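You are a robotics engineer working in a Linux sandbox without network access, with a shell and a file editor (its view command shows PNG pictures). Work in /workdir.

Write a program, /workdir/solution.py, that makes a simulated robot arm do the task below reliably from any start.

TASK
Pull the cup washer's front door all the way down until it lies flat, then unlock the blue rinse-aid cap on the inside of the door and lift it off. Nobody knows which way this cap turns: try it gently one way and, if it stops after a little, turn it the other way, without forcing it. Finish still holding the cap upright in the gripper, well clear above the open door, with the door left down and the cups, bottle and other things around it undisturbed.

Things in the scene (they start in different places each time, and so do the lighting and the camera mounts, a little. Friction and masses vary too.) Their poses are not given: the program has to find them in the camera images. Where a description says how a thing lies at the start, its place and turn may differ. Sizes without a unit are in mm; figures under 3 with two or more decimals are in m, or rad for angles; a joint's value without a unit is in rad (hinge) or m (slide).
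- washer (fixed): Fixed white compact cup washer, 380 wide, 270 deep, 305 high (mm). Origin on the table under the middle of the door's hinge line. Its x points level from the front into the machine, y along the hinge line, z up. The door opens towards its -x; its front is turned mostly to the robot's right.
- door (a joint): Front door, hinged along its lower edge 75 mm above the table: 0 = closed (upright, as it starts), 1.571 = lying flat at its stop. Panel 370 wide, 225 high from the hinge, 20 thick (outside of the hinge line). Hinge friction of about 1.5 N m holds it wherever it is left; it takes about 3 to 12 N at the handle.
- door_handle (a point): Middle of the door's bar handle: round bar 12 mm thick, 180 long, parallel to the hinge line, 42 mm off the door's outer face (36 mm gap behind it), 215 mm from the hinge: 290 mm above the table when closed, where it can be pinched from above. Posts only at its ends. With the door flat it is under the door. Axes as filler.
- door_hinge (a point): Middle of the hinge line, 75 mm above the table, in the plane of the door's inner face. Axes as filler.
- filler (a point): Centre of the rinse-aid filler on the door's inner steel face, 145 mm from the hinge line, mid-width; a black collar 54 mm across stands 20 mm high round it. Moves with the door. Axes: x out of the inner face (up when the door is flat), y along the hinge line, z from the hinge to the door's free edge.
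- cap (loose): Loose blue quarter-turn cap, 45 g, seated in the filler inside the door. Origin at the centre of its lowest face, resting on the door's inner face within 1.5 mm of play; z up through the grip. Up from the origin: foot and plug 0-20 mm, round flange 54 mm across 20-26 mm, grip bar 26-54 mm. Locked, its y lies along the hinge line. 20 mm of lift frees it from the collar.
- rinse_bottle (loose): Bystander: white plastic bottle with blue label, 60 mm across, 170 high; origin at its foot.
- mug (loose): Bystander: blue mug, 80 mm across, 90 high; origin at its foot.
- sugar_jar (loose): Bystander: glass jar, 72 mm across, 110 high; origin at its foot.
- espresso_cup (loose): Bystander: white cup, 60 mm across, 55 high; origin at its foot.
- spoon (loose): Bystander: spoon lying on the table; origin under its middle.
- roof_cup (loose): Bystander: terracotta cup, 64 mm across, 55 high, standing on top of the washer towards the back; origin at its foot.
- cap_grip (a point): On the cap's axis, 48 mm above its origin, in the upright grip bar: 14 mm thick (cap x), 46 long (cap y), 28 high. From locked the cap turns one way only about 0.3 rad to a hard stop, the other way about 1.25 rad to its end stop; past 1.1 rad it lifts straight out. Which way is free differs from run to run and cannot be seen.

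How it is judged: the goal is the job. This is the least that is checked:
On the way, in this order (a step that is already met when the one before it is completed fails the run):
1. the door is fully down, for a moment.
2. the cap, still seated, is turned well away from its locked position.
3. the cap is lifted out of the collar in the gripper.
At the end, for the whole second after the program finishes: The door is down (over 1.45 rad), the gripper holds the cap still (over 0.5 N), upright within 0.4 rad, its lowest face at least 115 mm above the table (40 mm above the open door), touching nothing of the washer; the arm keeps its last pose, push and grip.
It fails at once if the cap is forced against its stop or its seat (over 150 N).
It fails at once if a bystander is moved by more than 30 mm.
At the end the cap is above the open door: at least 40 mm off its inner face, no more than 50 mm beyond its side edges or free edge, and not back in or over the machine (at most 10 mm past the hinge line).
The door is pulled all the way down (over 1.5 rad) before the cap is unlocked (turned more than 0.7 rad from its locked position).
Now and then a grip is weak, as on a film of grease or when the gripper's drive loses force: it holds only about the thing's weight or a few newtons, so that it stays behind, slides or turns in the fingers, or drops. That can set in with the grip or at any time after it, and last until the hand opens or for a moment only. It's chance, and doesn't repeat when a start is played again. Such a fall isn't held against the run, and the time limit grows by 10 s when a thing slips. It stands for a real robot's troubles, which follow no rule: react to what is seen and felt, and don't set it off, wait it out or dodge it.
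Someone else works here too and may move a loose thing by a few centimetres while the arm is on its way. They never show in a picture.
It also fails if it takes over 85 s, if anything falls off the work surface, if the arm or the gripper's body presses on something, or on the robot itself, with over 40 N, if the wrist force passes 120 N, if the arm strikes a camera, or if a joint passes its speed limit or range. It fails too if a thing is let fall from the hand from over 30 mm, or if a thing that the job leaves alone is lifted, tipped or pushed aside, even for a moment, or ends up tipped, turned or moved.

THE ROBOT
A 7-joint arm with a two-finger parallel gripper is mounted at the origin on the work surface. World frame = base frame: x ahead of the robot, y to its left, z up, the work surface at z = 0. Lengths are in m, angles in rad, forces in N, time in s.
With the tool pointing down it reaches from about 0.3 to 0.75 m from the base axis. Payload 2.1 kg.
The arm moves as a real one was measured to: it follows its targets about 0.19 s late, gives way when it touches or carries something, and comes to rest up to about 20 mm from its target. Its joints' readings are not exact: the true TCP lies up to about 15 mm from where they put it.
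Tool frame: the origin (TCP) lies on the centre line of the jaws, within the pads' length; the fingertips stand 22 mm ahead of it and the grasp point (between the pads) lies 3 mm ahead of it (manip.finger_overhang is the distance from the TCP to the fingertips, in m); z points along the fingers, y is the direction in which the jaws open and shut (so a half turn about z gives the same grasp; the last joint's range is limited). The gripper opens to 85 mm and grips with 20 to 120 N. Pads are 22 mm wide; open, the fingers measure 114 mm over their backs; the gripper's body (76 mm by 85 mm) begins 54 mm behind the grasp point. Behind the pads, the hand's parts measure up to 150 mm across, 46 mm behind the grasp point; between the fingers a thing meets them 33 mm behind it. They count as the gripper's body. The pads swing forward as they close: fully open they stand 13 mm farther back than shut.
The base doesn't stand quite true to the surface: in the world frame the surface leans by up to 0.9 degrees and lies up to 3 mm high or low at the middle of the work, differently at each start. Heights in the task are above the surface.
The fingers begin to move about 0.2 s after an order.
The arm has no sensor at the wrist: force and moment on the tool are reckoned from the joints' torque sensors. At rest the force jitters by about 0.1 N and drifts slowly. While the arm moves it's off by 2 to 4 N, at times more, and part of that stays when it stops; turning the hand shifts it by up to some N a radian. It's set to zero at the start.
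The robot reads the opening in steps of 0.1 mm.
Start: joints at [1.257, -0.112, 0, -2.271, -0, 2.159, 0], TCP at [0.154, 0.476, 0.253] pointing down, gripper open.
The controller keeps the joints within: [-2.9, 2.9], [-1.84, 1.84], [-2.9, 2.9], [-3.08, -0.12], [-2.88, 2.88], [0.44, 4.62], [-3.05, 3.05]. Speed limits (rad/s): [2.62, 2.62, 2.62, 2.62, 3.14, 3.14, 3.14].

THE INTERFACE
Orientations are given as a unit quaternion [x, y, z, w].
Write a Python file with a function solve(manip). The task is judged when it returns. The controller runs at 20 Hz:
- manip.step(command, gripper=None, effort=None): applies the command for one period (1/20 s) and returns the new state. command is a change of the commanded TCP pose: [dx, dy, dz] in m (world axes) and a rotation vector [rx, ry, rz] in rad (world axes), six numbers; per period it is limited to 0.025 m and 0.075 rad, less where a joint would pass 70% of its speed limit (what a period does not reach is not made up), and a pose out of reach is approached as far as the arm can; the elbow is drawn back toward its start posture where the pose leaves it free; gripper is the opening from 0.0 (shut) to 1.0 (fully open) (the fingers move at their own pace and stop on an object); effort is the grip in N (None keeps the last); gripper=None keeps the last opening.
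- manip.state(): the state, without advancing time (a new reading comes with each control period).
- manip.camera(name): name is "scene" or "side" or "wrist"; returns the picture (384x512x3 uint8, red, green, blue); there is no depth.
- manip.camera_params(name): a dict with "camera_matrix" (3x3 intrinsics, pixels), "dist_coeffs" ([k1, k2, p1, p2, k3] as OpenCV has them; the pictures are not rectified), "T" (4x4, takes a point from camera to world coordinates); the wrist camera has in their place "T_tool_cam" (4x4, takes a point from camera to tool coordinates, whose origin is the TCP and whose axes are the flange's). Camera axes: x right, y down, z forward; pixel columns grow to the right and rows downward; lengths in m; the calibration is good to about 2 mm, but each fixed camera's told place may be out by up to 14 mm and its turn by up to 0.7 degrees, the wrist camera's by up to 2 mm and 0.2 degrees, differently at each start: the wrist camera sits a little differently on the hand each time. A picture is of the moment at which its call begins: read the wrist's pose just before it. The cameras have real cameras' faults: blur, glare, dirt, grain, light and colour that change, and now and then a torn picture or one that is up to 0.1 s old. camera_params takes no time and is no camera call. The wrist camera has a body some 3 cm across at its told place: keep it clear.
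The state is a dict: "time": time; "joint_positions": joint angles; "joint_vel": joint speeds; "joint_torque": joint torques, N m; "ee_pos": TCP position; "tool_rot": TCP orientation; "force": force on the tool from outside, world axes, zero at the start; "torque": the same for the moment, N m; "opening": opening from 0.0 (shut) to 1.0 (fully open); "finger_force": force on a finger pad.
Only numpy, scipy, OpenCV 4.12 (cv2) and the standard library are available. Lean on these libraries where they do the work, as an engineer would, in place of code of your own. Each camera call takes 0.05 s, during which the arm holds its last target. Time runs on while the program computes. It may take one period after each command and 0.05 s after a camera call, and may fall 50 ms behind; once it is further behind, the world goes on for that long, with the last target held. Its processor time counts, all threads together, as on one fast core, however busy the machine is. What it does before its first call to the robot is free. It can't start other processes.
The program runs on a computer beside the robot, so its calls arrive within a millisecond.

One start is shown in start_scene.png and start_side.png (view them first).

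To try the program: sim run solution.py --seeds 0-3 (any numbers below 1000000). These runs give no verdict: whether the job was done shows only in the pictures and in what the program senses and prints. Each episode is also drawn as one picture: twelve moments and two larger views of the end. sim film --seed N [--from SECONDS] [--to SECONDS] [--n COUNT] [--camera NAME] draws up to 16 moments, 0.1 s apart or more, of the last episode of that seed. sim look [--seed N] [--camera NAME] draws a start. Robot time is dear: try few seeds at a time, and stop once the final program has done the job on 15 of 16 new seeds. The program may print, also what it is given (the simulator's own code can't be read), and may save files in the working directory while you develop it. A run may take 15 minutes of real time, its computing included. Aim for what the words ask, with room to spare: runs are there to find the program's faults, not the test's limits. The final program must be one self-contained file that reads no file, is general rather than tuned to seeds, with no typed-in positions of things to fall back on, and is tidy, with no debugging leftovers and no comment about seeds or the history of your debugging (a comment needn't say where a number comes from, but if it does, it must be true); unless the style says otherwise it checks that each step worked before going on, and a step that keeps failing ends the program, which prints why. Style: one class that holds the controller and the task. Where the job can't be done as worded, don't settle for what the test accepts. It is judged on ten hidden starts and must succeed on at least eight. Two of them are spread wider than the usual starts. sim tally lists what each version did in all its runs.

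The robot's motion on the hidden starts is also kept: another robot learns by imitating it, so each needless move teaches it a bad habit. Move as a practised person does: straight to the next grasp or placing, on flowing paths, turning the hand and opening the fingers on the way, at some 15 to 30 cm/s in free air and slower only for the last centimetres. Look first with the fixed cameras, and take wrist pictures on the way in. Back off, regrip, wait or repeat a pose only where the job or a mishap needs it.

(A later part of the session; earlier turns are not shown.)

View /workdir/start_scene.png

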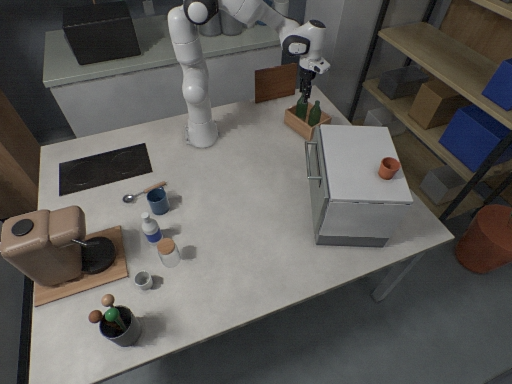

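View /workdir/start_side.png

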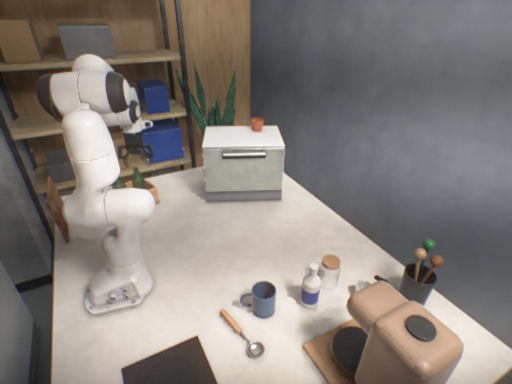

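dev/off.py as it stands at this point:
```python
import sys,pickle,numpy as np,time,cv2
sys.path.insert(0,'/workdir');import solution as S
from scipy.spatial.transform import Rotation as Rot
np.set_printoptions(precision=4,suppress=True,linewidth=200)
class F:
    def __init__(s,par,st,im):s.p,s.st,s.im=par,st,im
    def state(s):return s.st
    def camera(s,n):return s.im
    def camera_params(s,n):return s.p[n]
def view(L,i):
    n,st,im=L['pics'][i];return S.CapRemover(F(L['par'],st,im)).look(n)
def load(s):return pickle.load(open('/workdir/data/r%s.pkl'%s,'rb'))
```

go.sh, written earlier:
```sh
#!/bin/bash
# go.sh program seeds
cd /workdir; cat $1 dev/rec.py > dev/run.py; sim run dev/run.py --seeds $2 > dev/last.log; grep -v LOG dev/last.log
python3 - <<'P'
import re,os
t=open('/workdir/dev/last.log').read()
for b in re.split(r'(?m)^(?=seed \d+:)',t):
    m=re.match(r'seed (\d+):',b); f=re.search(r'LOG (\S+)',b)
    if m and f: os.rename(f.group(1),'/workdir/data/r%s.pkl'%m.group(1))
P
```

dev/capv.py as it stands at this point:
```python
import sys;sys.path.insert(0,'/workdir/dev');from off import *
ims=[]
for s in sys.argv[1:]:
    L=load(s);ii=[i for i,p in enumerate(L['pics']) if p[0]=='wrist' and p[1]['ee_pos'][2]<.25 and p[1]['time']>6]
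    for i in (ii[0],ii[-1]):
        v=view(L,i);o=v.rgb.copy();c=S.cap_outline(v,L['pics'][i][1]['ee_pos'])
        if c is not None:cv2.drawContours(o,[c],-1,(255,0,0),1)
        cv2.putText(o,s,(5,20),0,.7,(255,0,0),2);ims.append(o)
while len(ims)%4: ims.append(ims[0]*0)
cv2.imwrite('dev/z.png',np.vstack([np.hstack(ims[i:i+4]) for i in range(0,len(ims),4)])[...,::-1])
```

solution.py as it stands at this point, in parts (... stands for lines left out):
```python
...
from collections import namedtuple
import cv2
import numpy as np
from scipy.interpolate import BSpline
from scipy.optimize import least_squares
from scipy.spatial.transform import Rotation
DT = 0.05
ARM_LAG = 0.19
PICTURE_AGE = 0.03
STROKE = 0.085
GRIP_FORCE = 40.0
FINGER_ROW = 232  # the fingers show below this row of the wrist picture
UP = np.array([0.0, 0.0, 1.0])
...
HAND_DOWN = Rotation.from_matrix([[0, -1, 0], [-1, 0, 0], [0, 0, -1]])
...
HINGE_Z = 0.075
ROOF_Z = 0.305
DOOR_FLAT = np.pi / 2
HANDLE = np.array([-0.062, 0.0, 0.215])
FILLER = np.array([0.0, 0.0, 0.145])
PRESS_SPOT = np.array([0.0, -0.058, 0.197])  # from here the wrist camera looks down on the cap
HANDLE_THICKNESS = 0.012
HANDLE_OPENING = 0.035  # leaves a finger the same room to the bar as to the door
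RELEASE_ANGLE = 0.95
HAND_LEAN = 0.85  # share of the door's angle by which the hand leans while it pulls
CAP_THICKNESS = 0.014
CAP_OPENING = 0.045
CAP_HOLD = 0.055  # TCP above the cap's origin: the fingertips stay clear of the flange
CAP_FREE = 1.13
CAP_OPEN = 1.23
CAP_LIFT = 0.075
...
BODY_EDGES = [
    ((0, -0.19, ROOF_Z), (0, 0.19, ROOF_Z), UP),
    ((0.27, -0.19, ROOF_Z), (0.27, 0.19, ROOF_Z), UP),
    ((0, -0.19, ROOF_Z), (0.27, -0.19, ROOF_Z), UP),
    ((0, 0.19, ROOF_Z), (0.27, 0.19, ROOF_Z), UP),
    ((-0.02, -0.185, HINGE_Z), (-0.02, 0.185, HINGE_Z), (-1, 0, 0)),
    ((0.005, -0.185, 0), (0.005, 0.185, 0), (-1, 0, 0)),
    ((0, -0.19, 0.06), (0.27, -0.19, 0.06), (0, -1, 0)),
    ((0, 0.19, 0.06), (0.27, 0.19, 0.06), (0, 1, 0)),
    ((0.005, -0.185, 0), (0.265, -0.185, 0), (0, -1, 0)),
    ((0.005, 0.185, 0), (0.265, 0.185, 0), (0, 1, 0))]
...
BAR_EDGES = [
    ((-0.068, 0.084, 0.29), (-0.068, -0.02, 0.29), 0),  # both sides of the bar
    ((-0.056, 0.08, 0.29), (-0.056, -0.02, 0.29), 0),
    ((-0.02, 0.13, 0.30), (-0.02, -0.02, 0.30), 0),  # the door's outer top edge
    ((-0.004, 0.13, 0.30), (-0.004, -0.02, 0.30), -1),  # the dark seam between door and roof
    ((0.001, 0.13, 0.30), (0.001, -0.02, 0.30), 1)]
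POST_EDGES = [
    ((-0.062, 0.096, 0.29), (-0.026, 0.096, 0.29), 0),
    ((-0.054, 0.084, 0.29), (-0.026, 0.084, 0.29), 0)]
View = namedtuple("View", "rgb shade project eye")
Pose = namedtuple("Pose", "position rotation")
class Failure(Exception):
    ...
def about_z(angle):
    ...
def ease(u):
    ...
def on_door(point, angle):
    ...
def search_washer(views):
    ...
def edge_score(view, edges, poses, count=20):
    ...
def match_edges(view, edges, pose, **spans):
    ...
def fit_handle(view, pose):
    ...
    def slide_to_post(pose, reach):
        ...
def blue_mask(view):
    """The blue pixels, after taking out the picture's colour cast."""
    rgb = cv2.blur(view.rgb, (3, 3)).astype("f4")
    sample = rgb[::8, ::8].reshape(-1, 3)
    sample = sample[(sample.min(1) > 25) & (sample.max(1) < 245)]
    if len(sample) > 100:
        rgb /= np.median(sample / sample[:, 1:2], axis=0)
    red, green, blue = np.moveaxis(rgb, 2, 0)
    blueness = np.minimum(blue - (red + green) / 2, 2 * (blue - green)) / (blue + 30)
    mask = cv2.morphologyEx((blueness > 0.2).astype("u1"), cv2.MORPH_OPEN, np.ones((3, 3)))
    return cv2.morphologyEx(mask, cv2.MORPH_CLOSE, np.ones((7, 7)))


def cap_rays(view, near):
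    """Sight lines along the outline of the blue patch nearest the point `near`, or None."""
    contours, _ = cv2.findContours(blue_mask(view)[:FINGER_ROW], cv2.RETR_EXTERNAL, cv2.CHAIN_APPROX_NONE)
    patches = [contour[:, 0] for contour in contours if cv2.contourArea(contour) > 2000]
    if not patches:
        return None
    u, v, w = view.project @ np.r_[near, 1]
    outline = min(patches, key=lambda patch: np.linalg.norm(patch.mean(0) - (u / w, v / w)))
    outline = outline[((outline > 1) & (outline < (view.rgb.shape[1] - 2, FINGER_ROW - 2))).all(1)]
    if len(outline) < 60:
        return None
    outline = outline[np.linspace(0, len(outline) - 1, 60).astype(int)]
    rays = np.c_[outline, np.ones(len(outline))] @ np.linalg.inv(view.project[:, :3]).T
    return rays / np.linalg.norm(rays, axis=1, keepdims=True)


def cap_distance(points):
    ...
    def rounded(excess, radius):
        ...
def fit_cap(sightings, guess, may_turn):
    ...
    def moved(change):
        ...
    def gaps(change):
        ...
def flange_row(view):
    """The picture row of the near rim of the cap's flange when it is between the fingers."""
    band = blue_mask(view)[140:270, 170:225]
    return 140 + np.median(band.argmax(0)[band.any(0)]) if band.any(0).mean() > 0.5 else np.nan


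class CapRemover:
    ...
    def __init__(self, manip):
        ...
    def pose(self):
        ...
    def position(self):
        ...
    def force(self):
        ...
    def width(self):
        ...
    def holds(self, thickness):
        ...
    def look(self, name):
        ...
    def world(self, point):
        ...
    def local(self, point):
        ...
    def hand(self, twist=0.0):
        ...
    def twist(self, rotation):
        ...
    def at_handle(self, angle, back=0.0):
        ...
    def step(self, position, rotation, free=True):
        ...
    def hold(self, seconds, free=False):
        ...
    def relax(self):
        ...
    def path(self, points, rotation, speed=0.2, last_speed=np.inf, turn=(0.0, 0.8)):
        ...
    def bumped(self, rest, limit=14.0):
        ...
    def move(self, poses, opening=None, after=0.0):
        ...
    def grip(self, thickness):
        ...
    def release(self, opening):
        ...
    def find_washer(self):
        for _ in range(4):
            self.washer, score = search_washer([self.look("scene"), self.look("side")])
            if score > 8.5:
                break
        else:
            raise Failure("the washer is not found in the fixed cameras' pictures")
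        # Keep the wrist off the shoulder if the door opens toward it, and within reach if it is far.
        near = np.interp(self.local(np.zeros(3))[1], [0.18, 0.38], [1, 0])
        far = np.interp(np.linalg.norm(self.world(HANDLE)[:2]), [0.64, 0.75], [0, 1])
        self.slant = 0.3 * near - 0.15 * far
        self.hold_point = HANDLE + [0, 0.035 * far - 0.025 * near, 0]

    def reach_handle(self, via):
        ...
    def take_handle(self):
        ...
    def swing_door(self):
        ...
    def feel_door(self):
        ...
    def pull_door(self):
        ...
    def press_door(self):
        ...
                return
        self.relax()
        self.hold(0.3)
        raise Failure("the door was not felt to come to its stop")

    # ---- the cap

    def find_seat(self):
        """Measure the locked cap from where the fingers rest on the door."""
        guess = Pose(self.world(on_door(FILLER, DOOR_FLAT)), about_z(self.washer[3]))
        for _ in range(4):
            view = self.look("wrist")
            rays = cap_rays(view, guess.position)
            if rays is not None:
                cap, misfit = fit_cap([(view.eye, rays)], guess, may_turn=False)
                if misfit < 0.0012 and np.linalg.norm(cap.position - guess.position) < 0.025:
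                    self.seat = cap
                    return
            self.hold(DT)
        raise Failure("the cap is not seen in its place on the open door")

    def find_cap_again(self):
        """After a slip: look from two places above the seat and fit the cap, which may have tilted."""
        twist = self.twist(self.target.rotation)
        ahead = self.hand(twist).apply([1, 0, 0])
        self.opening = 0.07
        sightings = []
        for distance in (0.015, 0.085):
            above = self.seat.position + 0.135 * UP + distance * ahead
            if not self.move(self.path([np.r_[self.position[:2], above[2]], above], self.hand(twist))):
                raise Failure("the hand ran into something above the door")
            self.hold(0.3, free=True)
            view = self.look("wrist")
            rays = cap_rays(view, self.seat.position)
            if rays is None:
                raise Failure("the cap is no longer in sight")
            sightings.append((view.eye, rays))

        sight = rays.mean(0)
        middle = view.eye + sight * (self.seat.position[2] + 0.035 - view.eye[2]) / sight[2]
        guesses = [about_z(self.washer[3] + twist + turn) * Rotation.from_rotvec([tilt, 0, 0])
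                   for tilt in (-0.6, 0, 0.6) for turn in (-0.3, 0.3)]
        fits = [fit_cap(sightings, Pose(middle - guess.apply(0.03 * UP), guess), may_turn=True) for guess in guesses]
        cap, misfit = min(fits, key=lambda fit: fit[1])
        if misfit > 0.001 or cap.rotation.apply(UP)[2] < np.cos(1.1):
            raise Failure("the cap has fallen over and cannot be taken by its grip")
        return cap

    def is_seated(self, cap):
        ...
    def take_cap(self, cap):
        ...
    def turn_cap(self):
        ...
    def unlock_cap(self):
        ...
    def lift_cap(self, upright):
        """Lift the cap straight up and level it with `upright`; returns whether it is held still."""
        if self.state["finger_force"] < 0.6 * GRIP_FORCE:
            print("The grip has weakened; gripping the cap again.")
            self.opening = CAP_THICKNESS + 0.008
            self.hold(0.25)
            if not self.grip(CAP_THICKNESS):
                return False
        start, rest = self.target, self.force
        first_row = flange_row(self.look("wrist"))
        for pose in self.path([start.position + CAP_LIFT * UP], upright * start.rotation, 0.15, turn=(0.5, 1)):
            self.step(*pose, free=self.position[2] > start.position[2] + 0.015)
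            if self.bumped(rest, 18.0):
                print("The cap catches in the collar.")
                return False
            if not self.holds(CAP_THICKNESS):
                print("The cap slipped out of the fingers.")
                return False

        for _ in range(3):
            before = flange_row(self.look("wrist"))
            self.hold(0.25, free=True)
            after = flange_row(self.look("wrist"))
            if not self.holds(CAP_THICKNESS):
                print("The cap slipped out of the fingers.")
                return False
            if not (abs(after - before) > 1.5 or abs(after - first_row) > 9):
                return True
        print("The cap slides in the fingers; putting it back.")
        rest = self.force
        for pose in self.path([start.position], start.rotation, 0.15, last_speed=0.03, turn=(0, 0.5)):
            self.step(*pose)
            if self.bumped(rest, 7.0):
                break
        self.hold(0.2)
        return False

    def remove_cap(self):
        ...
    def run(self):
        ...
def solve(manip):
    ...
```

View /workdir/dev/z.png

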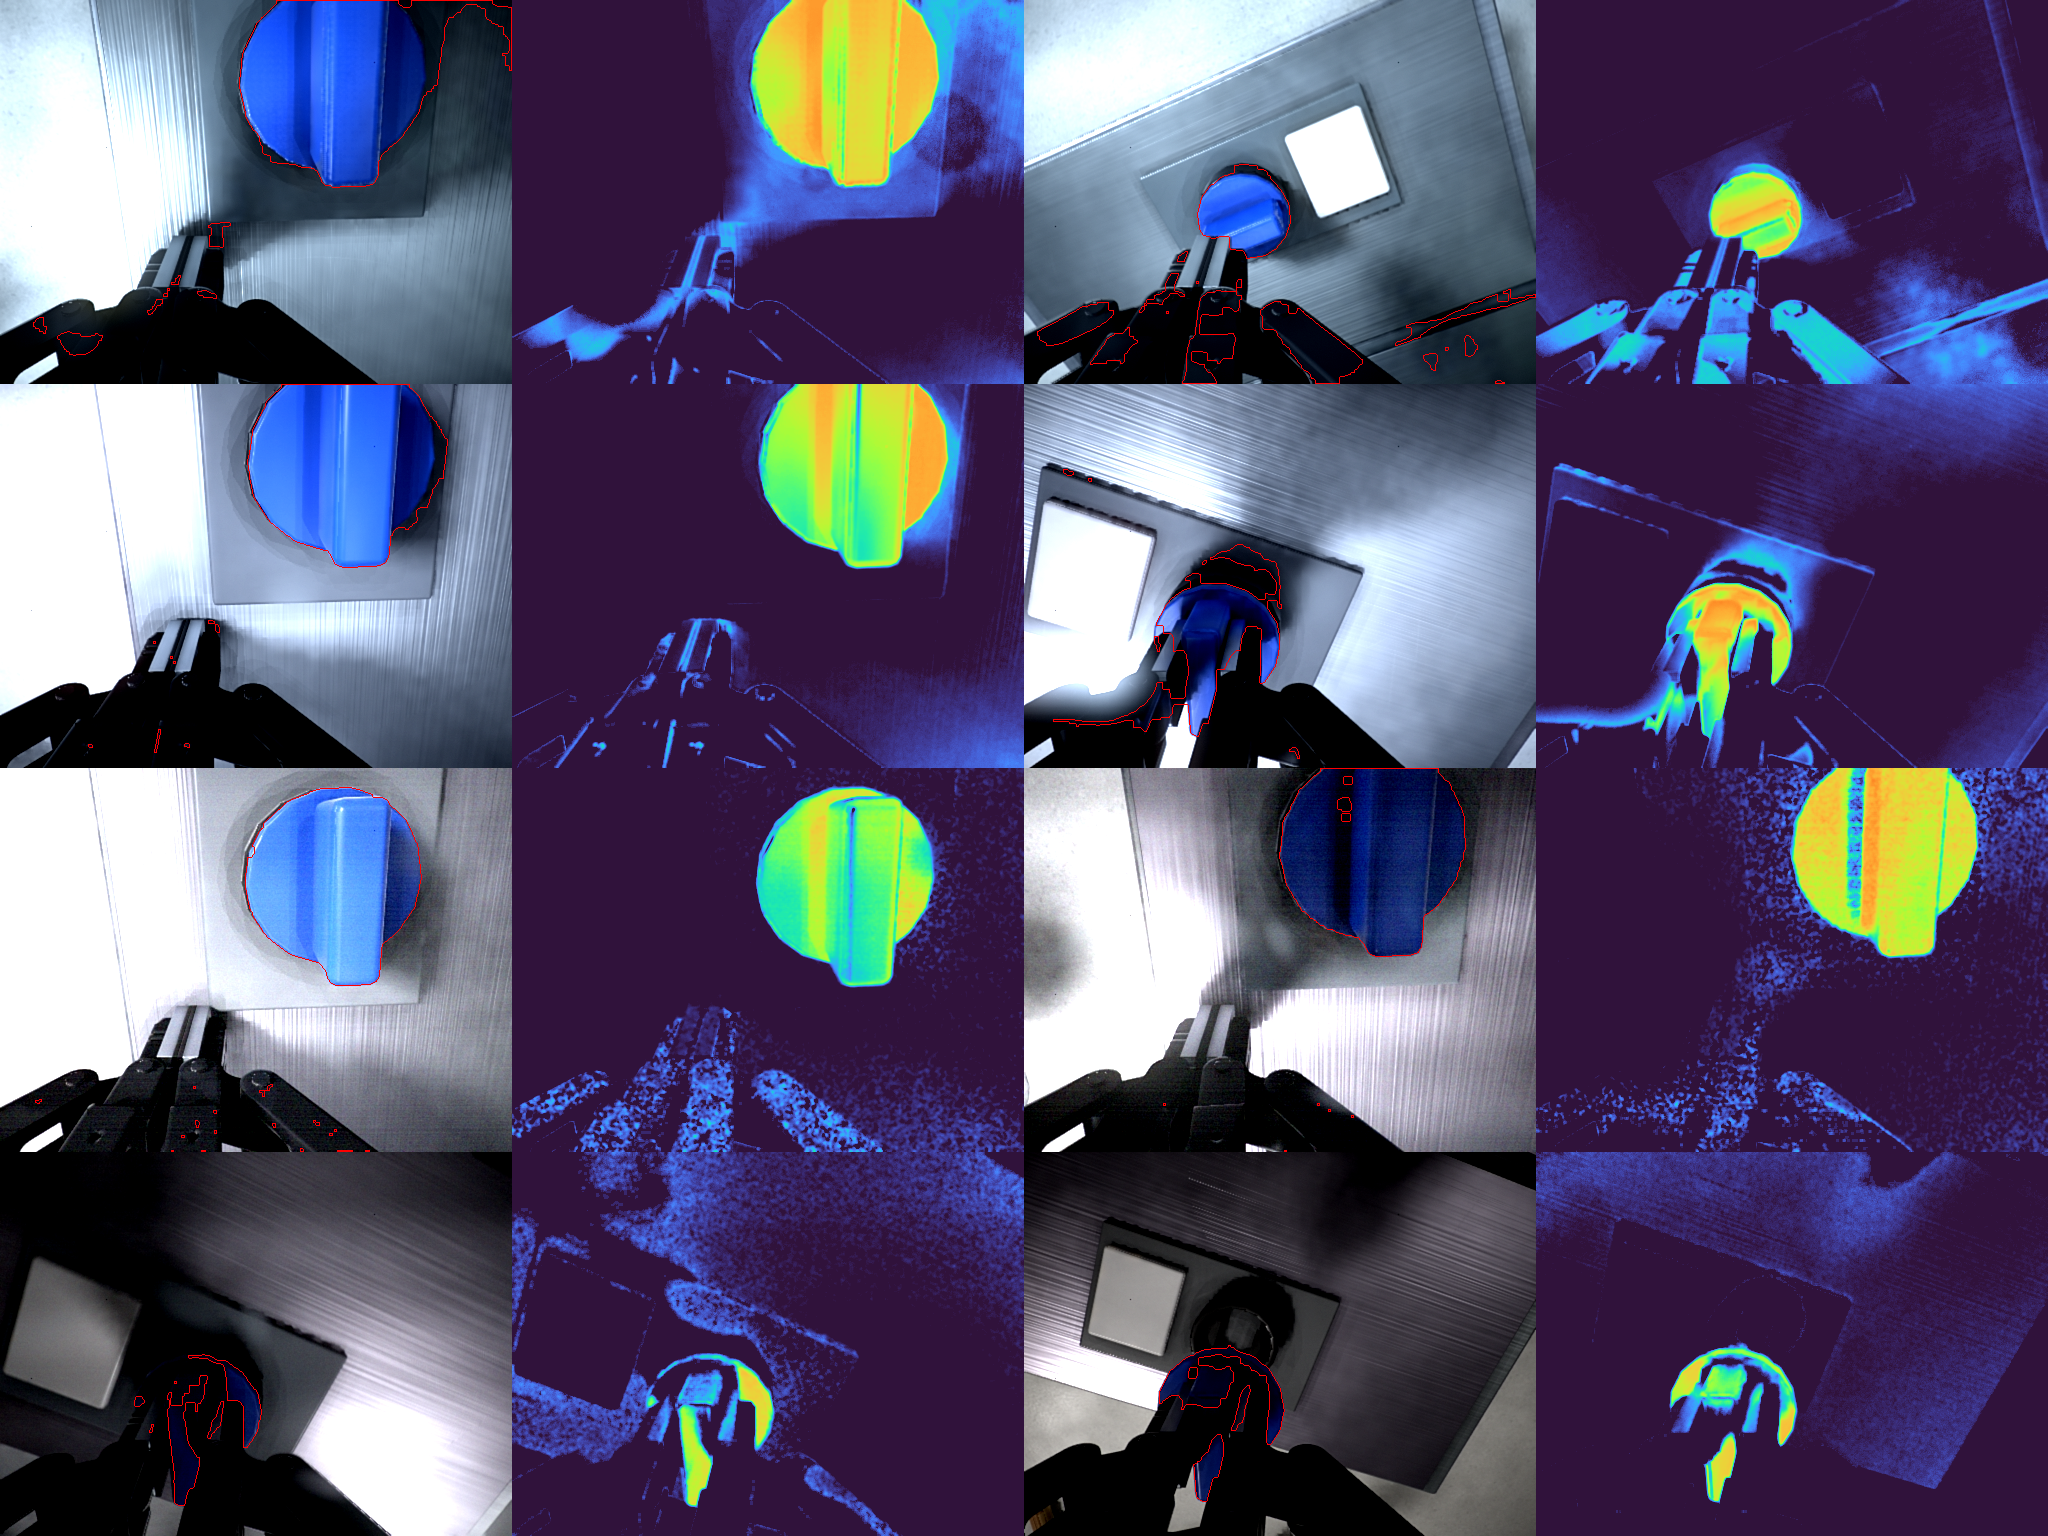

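```bash
cd /workdir; python3 - <<'E'
s=open('solution.py').read()
def rep(a,b):
    global s
    assert s.count(a)==1,a
    s=s.replace(a,b)
rep('''    mask = cv2.morphologyEx((blueness > 0.2).astype("u1"), cv2.MORPH_OPEN, np.ones((3, 3)))
''','''    least = np.clip(0.51 - blue / 800, 0.22, 0.36)  # shadows look bluer, highlights paler
    mask = cv2.morphologyEx((blueness > least).astype("u1"), cv2.MORPH_OPEN, np.ones((3, 3)))
''')
rep("abs(after - first_row) > 9","abs(after - first_row) > 16")
rep("0.3 * near - 0.15","0.35 * near - 0.15");rep("0.035 * far - 0.025 * near","0.035 * (far - near)")
rep("for tilt in (-0.6, 0, 0.6) for turn in (-0.3, 0.3)]","for tilt, turn in ((0, 0), (-0.6, -0.3), (-0.6, 0.3), (0.6, -0.3), (0.6, 0.3))]")
a=s.index("    def find_seat");b=s.index("    def find_cap_again")
s=s[:a]+'''    def find_seat(self):
        """Measure the locked cap while the fingertips rest on the door."""
        place = self.world(on_door(FILLER, DOOR_FLAT))
        place[2] = self.position[2] - self.manip.finger_overhang - 0.004
        self.seat = Pose(place, about_z(self.washer[3]))
        for _ in range(3):
            view = self.look("wrist")
            rays = cap_rays(view, place)
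            if rays is not None:
                cap, misfit = fit_cap([(view.eye, rays)], self.seat, may_turn=False)
                if misfit < 0.001 and np.linalg.norm(cap.position - place) < 0.016:
                    self.seat = cap
                    return
            self.hold(DT)
        print("The cap is not seen clearly; going by the measured handle and door.")

'''+s[b:]
open('solution.py','w').write(s)
E
python3 dev/t1.py; dev/go.sh solution.py 20-27
```

```text
4 0 [1.523 5.851 3.287] 0.25 0.021s [197.0, 198.0, 198.0, 198.0, 198.0]
5 0 [5.555 2.629 4.067] 0.22 0.025s [197.0, 197.0, 197.0, 198.0, 198.0]
6 0 [4.143 4.15  3.135] 0.89 0.026s [nan, 203.0, 202.0, 201.0, 202.0]
7 0 [5.287 4.308 8.637] 0.29 0.031s [177.0, 173.5, 156.5, 143.5, 140.0]
8 0 [2.985 0.063 3.639] 0.21 0.018s [201.0, 201.0, 201.0, 202.0, 201.0]
9 0 [2.21  5.596 4.343] 0.26 0.016s [199.0, 199.0, 198.0, 198.0, 199.0]
10 0 [3.774 3.12  1.118] 0.20 0.013s [200.0, 200.0, 198.0, 198.0, 200.0]
11 0 [2.287 1.516 5.988] 0.27 0.020s [190.0, 190.0, 190.0, 192.0, 192.0]
12 0 [ 2.245 -0.785  3.413] 0.28 0.023s [195.0, 195.0, 194.0, 194.0, 195.0]
      [0.77  0.848 0.761 0.747 0.776 0.774] [ 3.343 -3.244 -3.277] [-0.059 -0.04   0.442] 0.28s
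13 0 [3.522 4.366 5.302] 0.16 0.027s [202.0, 201.0, 202.0, 203.0, 202.0]
      [0.354 0.353 0.369 0.353 0.363 0.372] [ 0.769 -6.478  7.988] [-0.38   0.072 -0.064] 0.38s
14 0 [2.229 0.88  6.165] 0.39 0.014s [196.0, 196.0, 194.0, 196.0, 197.0]
      [0.851 0.584 0.571 0.463 0.416 0.456] [ 0.94  -6.866  3.69 ] [ 0.22   0.059 -0.282] 0.25s
15 0 [5.589 5.331 7.004] 0.27 0.026s [200.0, 200.0, 201.0, 202.0, 200.0]
      [1.501 1.494 1.419 1.462 1.468 1.326] [66.442 65.803 -4.62 ] [ 0.179 -0.122  0.022] 0.25s
16 0 [2.735 2.876 4.472] 0.21 0.023s [198.0, 198.0, 198.0, 200.0, 199.0]
      [0.408 0.459 0.408 0.409 0.41  0.452] [ 1.763 -8.298 11.82 ] [-0.462  0.029 -0.312] 0.19s
17 0 [5.912 0.134 1.35 ] 0.27 0.030s [197.0, 196.0, 191.0, 192.0, 193.0]
      [1.109 1.125 0.928 0.928 0.933 1.083] [ 1.538 -7.11   4.493] [ 0.124 -0.005 -0.103] 0.31s
18 0 [ 4.11  -0.111  4.245] 0.40 0.021s [194.0, 194.0, 193.0, 193.0, 193.0]
      [0.579 0.578 1.447 1.365 1.403 1.441] [14.116 17.615 26.176] [-0.984 -0.13   0.156] 0.36s
19 0 [4.364 1.79  6.729] 0.48 0.021s [189.0, 190.0, 188.0, 190.0, 189.0]
      [1.657 0.967 1.53  1.514 1.443 1.464] [ 7.739 19.842 27.671] [-1.003 -0.219  0.612] 0.29s
seed 20: ran (16.32 s, 0.27 s of it while the program computed)
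  peaks (forces smoothed over 0.04 s; joint_speed as a share of its limit): {'wrist_N': 15.24, 'joint_speed': 0.5}
  printed:
    The door is down and the cap is held above it.
seed 21: ran (18.21 s, 0.21 s of it while the program computed)
  peaks (forces smoothed over 0.04 s; joint_speed as a share of its limit): {'wrist_N': 12.13, 'joint_speed': 0.5}
  printed:
    The door is down and the cap is held above it.
seed 22: ran (16.27 s, 0.12 s of it while the program computed)
  peaks (forces smoothed over 0.04 s; joint_speed as a share of its limit): {'wrist_N': 11.42, 'joint_speed': 0.4}
  printed:
    The door is down and the cap is held above it.
seed 23: ran (18.08 s, 0.18 s of it while the program computed)
  peaks (forces smoothed over 0.04 s; joint_speed as a share of its limit): {'wrist_N': 13.01, 'joint_speed': 0.57}
  printed:
    The door is down and the cap is held above it.
seed 24: ran (18.02 s, 0.17 s of it while the program computed)
  peaks (forces smoothed over 0.04 s; joint_speed as a share of its limit): {'wrist_N': 15.1, 'joint_speed': 0.5}
  printed:
    The cap is not seen clearly; going by the measured handle and door.
    The door is down and the cap is held above it.
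seed 25: ran (16.53 s, 0.18 s of it while the program computed)
  peaks (forces smoothed over 0.04 s; joint_speed as a share of its limit): {'wrist_N': 12.63, 'joint_speed': 0.47}
  printed:
    The door is down and the cap is held above it.
seed 26: ran (17.5 s, 0.2 s of it while the program computed)
  peaks (forces smoothed over 0.04 s; joint_speed as a share of its limit): {'wrist_N': 13.61, 'joint_speed': 0.43}
  printed:
    The door is down and the cap is held above it.
seed 27: ran (17.74 s, 0.19 s of it while the program computed)
  peaks (forces smoothed over 0.04 s; joint_speed as a share of its limit): {'wrist_N': 12.64, 'joint_speed': 0.43}
  printed:
    The door is down and the cap is held above it.
seed 20 drawn, picture: /workdir/pics/film_54_20.png
seed 21 drawn, picture: /workdir/pics/film_54_21.png
seed 22 drawn, picture: /workdir/pics/film_54_22.png
seed 23 drawn, picture: /workdir/pics/film_54_23.png
seed 24 drawn, picture: /workdir/pics/film_54_24.png
seed 25 drawn, picture: /workdir/pics/film_54_25.png
seed 26 drawn, picture: /workdir/pics/film_54_26.png
seed 27 drawn, picture: /workdir/pics/film_54_27.png
8 run
```

```bash
cd /workdir; python3 dev/capv.py 2>/dev/null; cat > dev/ends.py <<'E'
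import sys,glob,cv2,numpy as np,os
ims=[]
for s in sys.argv[1:]:
    f=max(glob.glob('/workdir/pics/film_*_%s.png'%s),key=os.path.getmtime);im=cv2.imread(f)[675:];im=cv2.resize(im,None,fx=.55,fy=.55,interpolation=cv2.INTER_AREA);cv2.putText(im,s,(5,40),0,.9,(0,0,255),2);ims.append(im)
while len(ims)%3: ims.append(ims[0]*0)
cv2.imwrite('/workdir/dev/ends.png',np.vstack([np.hstack(ims[i:i+3]) for i in range(0,len(ims),3)]))
E
python3 dev/ends.py 20 21 22 23 24 25 26 27
cat > dev/t3.py <<'E'
import sys;sys.path.insert(0,'/workdir/dev');from off import *
np.set_printoptions(precision=3)
ims=[]
for s in sys.argv[1:]:
    L=load(s);w0,sc=S.search_washer([view(L,0),view(L,1)]);ii=[i for i,p in enumerate(L['pics']) if p[0]=='wrist']
    hi=[i for i in ii if L['pics'][i][1]['time']<6];fs=[S.fit_handle(view(L,i),w0) for i in hi];n=sum(f is None for f in fs);w=np.median([f for f in fs if f is not None][-3:],0)
    g=S.Pose(w[:3]+S.about_z(w[3]).apply(S.on_door(S.FILLER,np.pi/2)),S.about_z(w[3]));ci=ii[len(hi):]
    v=view(L,ci[0]);c,m=S.fit_cap([(v.eye,S.cap_rays(v,g.position))],g,False)
    Q=np.array([x[3]['joint_positions'] for x in L['steps']]);e=L['steps'][-1][3]
    print(s,w,'%.1f'%sc,len(hi),n,S.about_z(-w[3]).apply(c.position-g.position)*1e3,'mis %.2f'%(m*1e3),'tip-cap %.1f'%(1e3*(L['pics'][ci[0]][1]['ee_pos'][2]-.022-c.position[2])),[float(S.flange_row(view(L,i))) for i in ci[-3:]],'q4 %.2f %.2f'%(Q[:,3].min(),Q[:,3].max()),'lift %.0f ff %.0f'%(1e3*(e['ee_pos'][2]-.055-c.position[2]),e['finger_force']))
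    o=v.rgb.copy();cv2.drawContours(o,cv2.findContours(S.blue_mask(v),cv2.RETR_LIST,cv2.CHAIN_APPROX_NONE)[0],-1,(255,0,0),1);cv2.putText(o,s,(5,20),0,.7,(255,0,0),2);ims.append(o[:260])
while len(ims)%4: ims.append(ims[0]*0)
cv2.imwrite('dev/z.png',np.vstack([np.hstack(ims[i:i+4]) for i in range(0,len(ims),4)])[...,::-1])
E
python3 dev/t3.py 20 21 22 23 24 25 26 27 6
```

View /workdir/dev/ends.png

View /workdir/dev/z.png

```text
20 [ 0.472  0.22  -0.006  1.414] 12.3 4 0 [ 1.263 -0.131  6.598] mis 0.26 tip-cap 6.0 [193.0, 192.0, 192.0] q4 -2.56 -2.10 lift 73 ff 40
21 [ 0.634  0.13  -0.     1.148] 10.9 4 0 [0.455 3.462 3.274] mis 0.29 tip-cap 5.7 [199.0, 242.0, nan] q4 -2.27 -1.69 lift 73 ff 40
22 [ 0.577  0.146 -0.006  1.497] 13.3 4 0 [4.536 5.626 4.756] mis 0.29 tip-cap 7.0 [197.0, 196.0, 197.0] q4 -2.27 -1.82 lift 73 ff 41
23 [ 0.587  0.251 -0.     1.169] 11.1 5 0 [ 2.286 -0.029  4.178] mis 0.31 tip-cap 5.4 [194.0, 194.0, 195.0] q4 -2.46 -1.75 lift 73 ff 40
24 [ 0.467  0.22  -0.003  1.406] 12.7 4 0 [ 7.102 -0.099  0.077] mis 1.20 tip-cap 8.4 [199.0, 199.0, 199.0] q4 -2.58 -2.10 lift 77 ff 42
25 [ 0.604  0.163 -0.003  1.324] 12.2 4 0 [2.359 3.345 4.157] mis 0.22 tip-cap 6.1 [198.0, 198.0, 198.0] q4 -2.27 -1.72 lift 72 ff 40
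26 [ 0.499  0.145 -0.006  1.525] 12.8 4 0 [2.709 0.763 4.508] mis 0.25 tip-cap 6.2 [202.0, nan, nan] q4 -2.43 -2.07 lift 73 ff 41
27 [ 0.577  0.078 -0.     1.294] 12.3 4 0 [ 5.417 -0.406  0.625] mis 0.48 tip-cap 6.9 [193.0, 194.0, 193.0] q4 -2.27 -1.86 lift 73 ff 44
6 [ 0.672  0.099 -0.     1.324] 11.8 4 0 [4.143 4.15  3.135] mis 0.89 tip-cap 5.2 [202.0, 201.0, 202.0] q4 -2.27 -1.43 lift 69 ff 14
```

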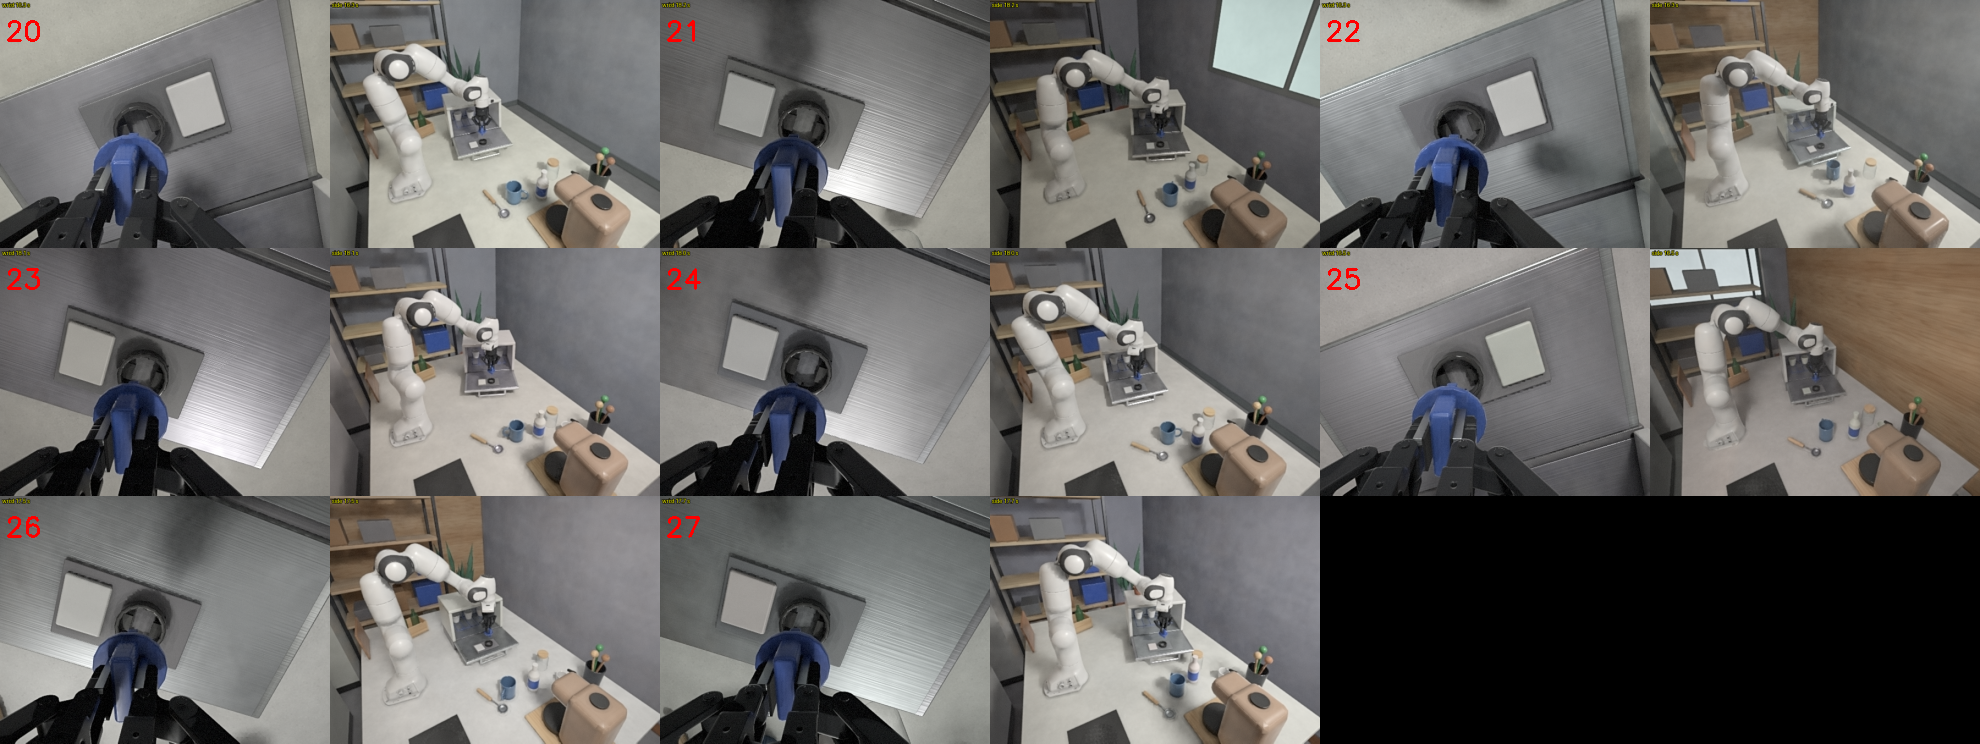

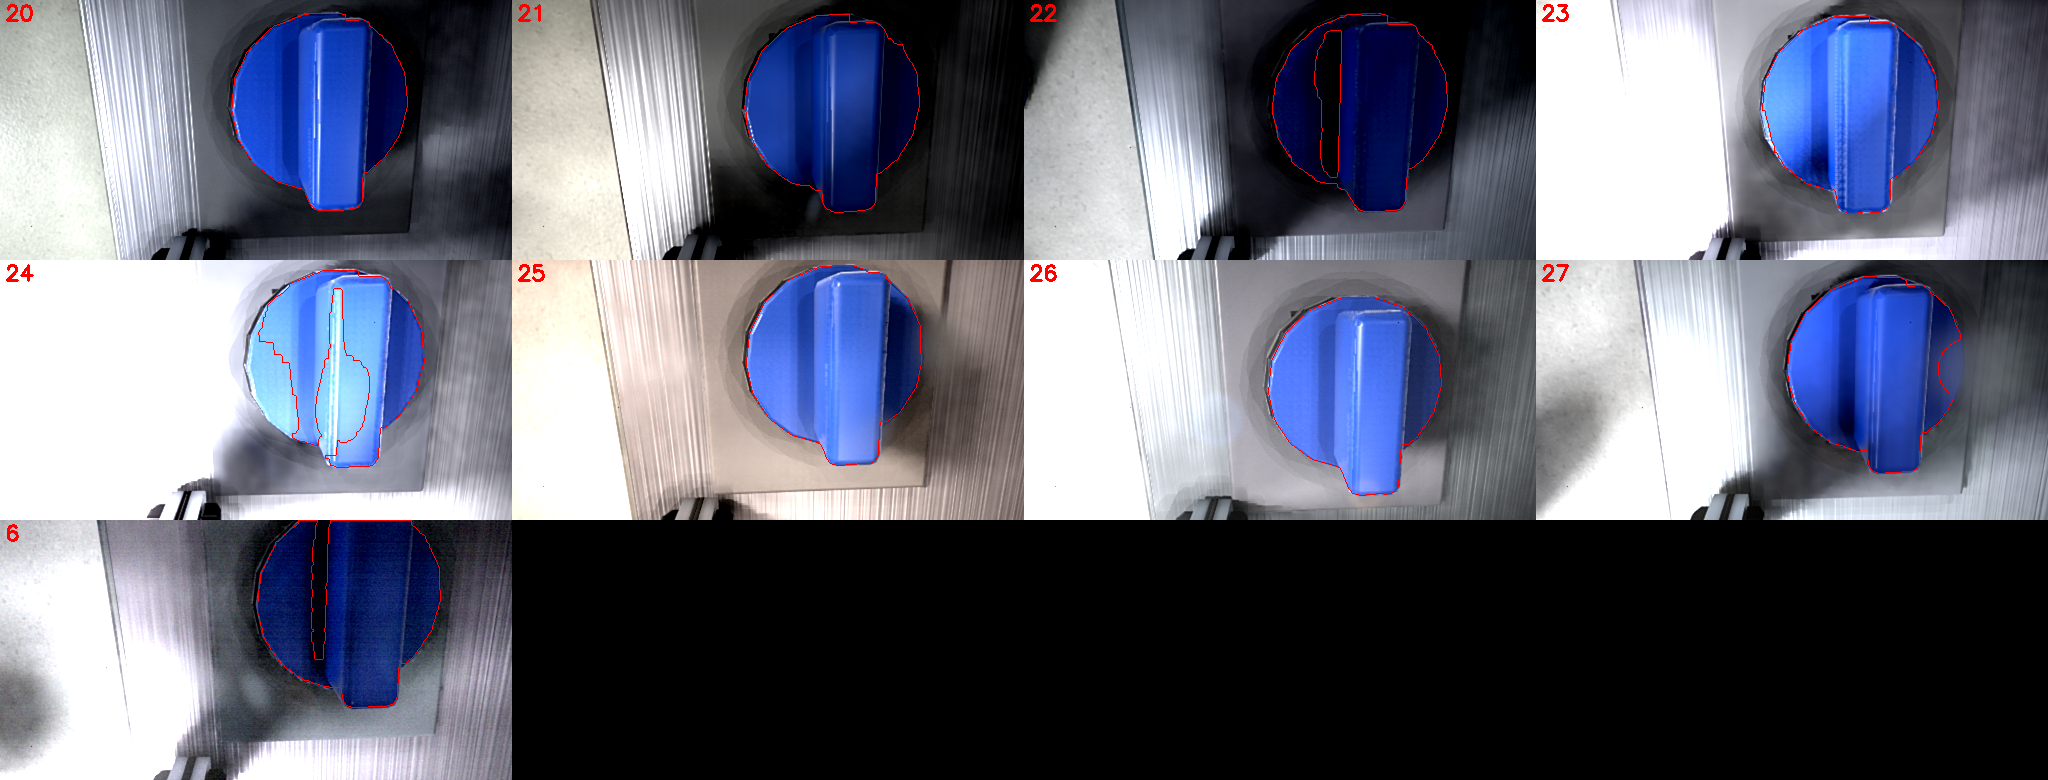

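```bash
cd /workdir; python3 - <<'E'
s=open('solution.py').read()
def rep(a,b):
    global s
    assert s.count(a)==1,a
    s=s.replace(a,b)
rep('''    mask = cv2.morphologyEx((blueness > least).astype("u1"), cv2.MORPH_OPEN, np.ones((3, 3)))
''','''    washed_out = (view.rgb[..., 2] > 240) & (blue - red > 55)
    mask = cv2.morphologyEx(((blueness > least) | washed_out).astype("u1"), cv2.MORPH_OPEN, np.ones((3, 3)))
''')
rep('''    outline = outline[((outline > 1) & (outline < (view.rgb.shape[1] - 2, FINGER_ROW - 2))).all(1)]
''','''    # Leave out the picture's border, and inlets where shadow or glare has eaten into the patch.
    hull = cv2.convexHull(outline)
    outer = [cv2.pointPolygonTest(hull, point, True) < 12 for point in outline.tolist()]
    outline = outline[((outline > 1) & (outline < (view.rgb.shape[1] - 2, FINGER_ROW - 2))).all(1) & outer]
''')
rep('''    """The picture row of the near rim of the cap's flange when it is between the fingers."""
    band = blue_mask(view)[140:270, 170:225]
    return 140 + np.median(band.argmax(0)[band.any(0)]) if band.any(0).mean() > 0.5 else np.nan
''','''    """The picture row of the near rim of the gripped cap's flange; NaN if the rim does not show."""
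    top = 140
    band = blue_mask(view)[top:FINGER_ROW, 170:225]
    low, middle, high = np.percentile(np.where(band.any(0), band.argmax(0), np.nan), [15, 50, 85])
    return top + middle if high - low < 12 else np.nan
''')
rep("finger_overhang - 0.004","finger_overhang - 0.006")
open('solution.py','w').write(s)
E
python3 dev/t3.py $(seq 20 27) 4 5 6 8 9 10 11; python3 dev/t1.py | grep -v "^  "
cat > dev/inj.py <<'E'


_Base=CapRemover
class _Px:
    def __init__(s,m): s.m=m; s.over=None; s.finger_overhang=m.finger_overhang; s.state=m.state; s.camera=m.camera; s.camera_params=m.camera_params
    def step(s,c,gripper=None,effort=None): return s.m.step(c,gripper=gripper if s.over is None else s.over,effort=effort)
class CapRemover(_Base):
    def __init__(s,m):
        s.px=_Px(m); super().__init__(s.px); s.rng=np.random.default_rng(int(abs(m.camera_params('scene')['T'].sum())*1e7))
        s.hmode=s.rng.choice(HM); s.heights=list(s.rng.choice(HH,2)); s.n=0; s.lifting=False; print('inject',s.hmode,s.heights)
    def step(s,p,r,free=True):
        if s.hmode!='none' and s.door>.3 and s.seat is None:
            if s.hmode=='pry': s.px.over=.3; s.n=8
            else: p=p+s.target.rotation.apply([0,0,-.06]); s.px.over=.14
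            if s.hmode=='pry': s.hmode='none'
            elif s.width<.0125 and np.linalg.norm(s.local(s.position)-HINGE_Z*UP)>.25: s.px.over=None; s.hmode='none'
        if s.lifting and s.heights and s.position[2]-s.z0>s.heights[0]-.02: s.heights.pop(0); s.px.over=.25; s.n=8; s.lifting=False
        if s.n:
            s.n-=1
            if not s.n: s.px.over=None
        super().step(p,r,free)
    def lift_cap(s,u):
        s.lifting=True; s.z0=s.position[2]; r=super().lift_cap(u); s.lifting=False; return r
    def find_cap_again(s):
        c=super().find_cap_again(); print('refound t=%.1f'%s.state['time'],(c.position-s.seat.position)*1e3,(c.rotation*s.seat.rotation.inv()).as_rotvec(),s.is_seated(c)); return c
E
(cat solution.py dev/inj.py; echo "HM=['pry','lost','none'];HH=[0.0,.05,.07,.085]") > dev/inj_run.py; dev/go.sh dev/inj_run.py 30-35
```

```text
20 [ 0.472  0.22  -0.006  1.414] 12.3 4 0 [ 1.306 -0.144  6.721] mis 0.25 tip-cap 5.9 [193.0, 192.0, 192.0] q4 -2.56 -2.10 lift 73 ff 40
21 [ 0.634  0.13  -0.     1.148] 10.9 4 0 [0.496 3.464 3.114] mis 0.30 tip-cap 5.8 [199.0, nan, nan] q4 -2.27 -1.69 lift 73 ff 40
22 [ 0.577  0.146 -0.006  1.497] 13.3 4 0 [4.541 5.62  4.789] mis 0.26 tip-cap 7.0 [197.0, 196.0, 197.0] q4 -2.27 -1.82 lift 73 ff 41
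23 [ 0.587  0.251 -0.     1.169] 11.1 5 0 [ 2.223 -0.033  4.254] mis 0.27 tip-cap 5.3 [194.0, 194.0, 195.0] q4 -2.46 -1.75 lift 73 ff 40
24 [ 0.467  0.22  -0.003  1.406] 12.7 4 0 [ 6.495 -0.013  1.212] mis 0.35 tip-cap 7.3 [199.0, 199.0, 199.0] q4 -2.58 -2.10 lift 76 ff 42
25 [ 0.604  0.163 -0.003  1.324] 12.2 4 0 [2.356 3.313 4.221] mis 0.22 tip-cap 6.0 [198.0, 198.0, 198.0] q4 -2.27 -1.72 lift 72 ff 40
26 [ 0.499  0.145 -0.006  1.525] 12.8 4 0 [2.706 0.734 4.541] mis 0.22 tip-cap 6.2 [nan, nan, nan] q4 -2.43 -2.07 lift 73 ff 41
27 [ 0.577  0.078 -0.     1.294] 12.3 4 0 [ 5.445 -0.407  0.876] mis 0.38 tip-cap 6.6 [193.0, 194.0, 193.0] q4 -2.27 -1.86 lift 73 ff 44
4 [ 0.608  0.097 -0.     1.154] 11.0 4 0 [1.474 5.844 3.408] mis 0.22 tip-cap 6.5 [198.0, 198.0, 198.0] q4 -2.28 -1.83 lift 68 ff 41
5 [ 0.553  0.131 -0.006  1.274] 11.5 4 0 [5.555 2.629 4.067] mis 0.22 tip-cap 5.5 [197.0, 198.0, 198.0] q4 -2.36 -1.96 lift 69 ff 40
6 [ 0.672  0.099 -0.     1.324] 11.8 4 0 [4.12  4.171 3.171] mis 0.31 tip-cap 5.2 [nan, 201.0, 202.0] q4 -2.27 -1.43 lift 69 ff 14
8 [ 0.611  0.339 -0.003  1.563] 12.5 4 0 [2.955 0.068 3.696] mis 0.20 tip-cap 6.1 [201.0, 202.0, 201.0] q4 -2.27 -1.39 lift 70 ff 42
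9 [ 0.521  0.06  -0.003  1.569] 12.9 3 0 [2.178 5.606 4.548] mis 0.20 tip-cap 5.3 [198.0, 198.0, 199.0] q4 -2.38 -1.74 lift 69 ff 40
10 [ 0.65   0.188 -0.     1.193] 11.0 4 0 [3.734 3.126 1.204] mis 0.17 tip-cap 6.1 [198.0, 198.0, 200.0] q4 -2.27 -1.50 lift 68 ff 42
11 [ 0.467  0.263 -0.009  1.118] 11.7 5 0 [2.261 1.507 6.043] mis 0.25 tip-cap 4.8 [190.0, 192.0, 192.0] q4 -2.95 -2.06 lift 70 ff 40
4 0 [1.474 5.844 3.408] 0.22 0.024s [197.0, 198.0, 198.0, 198.0, 198.0]
5 0 [5.555 2.629 4.067] 0.22 0.026s [197.0, 197.0, 197.0, 198.0, 198.0]
6 0 [4.12  4.171 3.171] 0.31 0.025s [nan, 203.0, nan, 201.0, 202.0]
7 0 [5.316 4.339 8.604] 0.30 0.023s [nan, nan, nan, nan, nan]
8 0 [2.955 0.068 3.696] 0.20 0.025s [201.0, 201.0, 201.0, 202.0, 201.0]
9 0 [2.178 5.606 4.548] 0.20 0.027s [199.0, 199.0, 198.0, 198.0, 199.0]
10 0 [3.734 3.126 1.204] 0.17 0.027s [200.0, 200.0, 198.0, 198.0, 200.0]
11 0 [2.261 1.507 6.043] 0.25 0.024s [190.0, 190.0, 190.0, 192.0, 192.0]
12 0 [ 2.245 -0.785  3.413] 0.28 0.017s [195.0, 195.0, 194.0, 194.0, 195.0]
13 0 [3.522 4.366 5.302] 0.16 0.028s [202.0, 201.0, 202.0, 203.0, 202.0]
14 0 [2.14  0.925 6.277] 0.37 0.027s [196.0, 196.0, 194.0, 196.0, 197.0]
15 0 [5.544 5.355 7.081] 0.26 0.025s [200.0, 200.0, 201.0, 202.0, 200.0]
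16 0 [2.724 2.891 4.503] 0.20 0.025s [198.0, 198.0, 198.0, 200.0, 199.0]
17 0 [5.918 0.095 1.383] 0.28 0.029s [197.0, 196.0, nan, nan, nan]
18 0 [ 4.11  -0.111  4.245] 0.40 0.021s [194.0, 194.0, 193.0, 193.0, 193.0]
19 0 [4.367 1.795 6.748] 0.36 0.024s [189.0, 190.0, 188.0, 190.0, 189.0]
seed 30: ran (7.07 s, 0.33 s of it while the program computed)
  peaks (forces smoothed over 0.04 s; joint_speed as a share of its limit): {'wrist_N': 41.32, 'joint_speed': 0.38}
  printed:
    inject lost [0.050000000000000003, 0.0]
    Stopped: the door does not give way
seed 31: ran (19.87 s, 0.17 s of it while the program computed)
  peaks (forces smoothed over 0.04 s; joint_speed as a share of its limit): {'wrist_N': 11.91, 'joint_speed': 0.39}
  printed:
    inject pry [0.050000000000000003, 0.0]
    The handle slipped; gripping it again.
    The cap slipped out of the fingers.
    Stopped: the cap is no longer in sight
seed 32: ran (8.64 s, 0.14 s of it while the program computed)
  peaks (forces smoothed over 0.04 s; joint_speed as a share of its limit): {'wrist_N': 35.5, 'joint_speed': 0.37}
  printed:
    inject lost [0.085000000000000006, 0.0]
    The handle slipped; gripping it again.
    Stopped: the handle could not be gripped again
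seed 33: ran (22.65 s, 0.35 s of it while the program computed)
  peaks (forces smoothed over 0.04 s; joint_speed as a share of its limit): {'wrist_N': 11.42, 'joint_speed': 0.53}
  printed:
    inject none [0.070000000000000007, 0.085000000000000006]
    The grip has weakened; gripping the cap again.
    The cap slipped out of the fingers.
    refound t=18.3 [ 4.6736 -5.0626  1.6464] [-0.084  -0.0348  1.    ] False
    The door is down and the cap is held above it.
seed 34: ran (16.69 s, 0.14 s of it while the program computed)
  peaks (forces smoothed over 0.04 s; joint_speed as a share of its limit): {'wrist_N': 12.16, 'joint_speed': 0.53}
  printed:
    inject none [0.0, 0.070000000000000007]
    The grip has weakened; gripping the cap again.
    The door is down and the cap is held above it.
seed 35: ran (9.89 s, 0.24 s of it while the program computed)
  peaks (forces smoothed over 0.04 s; joint_speed as a share of its limit): {'wrist_N': 24.18, 'joint_speed': 0.41}
  printed:
    inject lost [0.0, 0.070000000000000007]
    The handle slipped; gripping it again.
    Stopped: the handle could not be gripped again
seed 30 drawn, picture: /workdir/pics/film_60_30.png
seed 31 drawn, picture: /workdir/pics/film_60_31.png
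seed 32 drawn, picture: /workdir/pics/film_60_32.png
seed 33 drawn, picture: /workdir/pics/film_60_33.png
seed 34 drawn, picture: /workdir/pics/film_60_34.png
seed 35 drawn, picture: /workdir/pics/film_60_35.png
6 run
```

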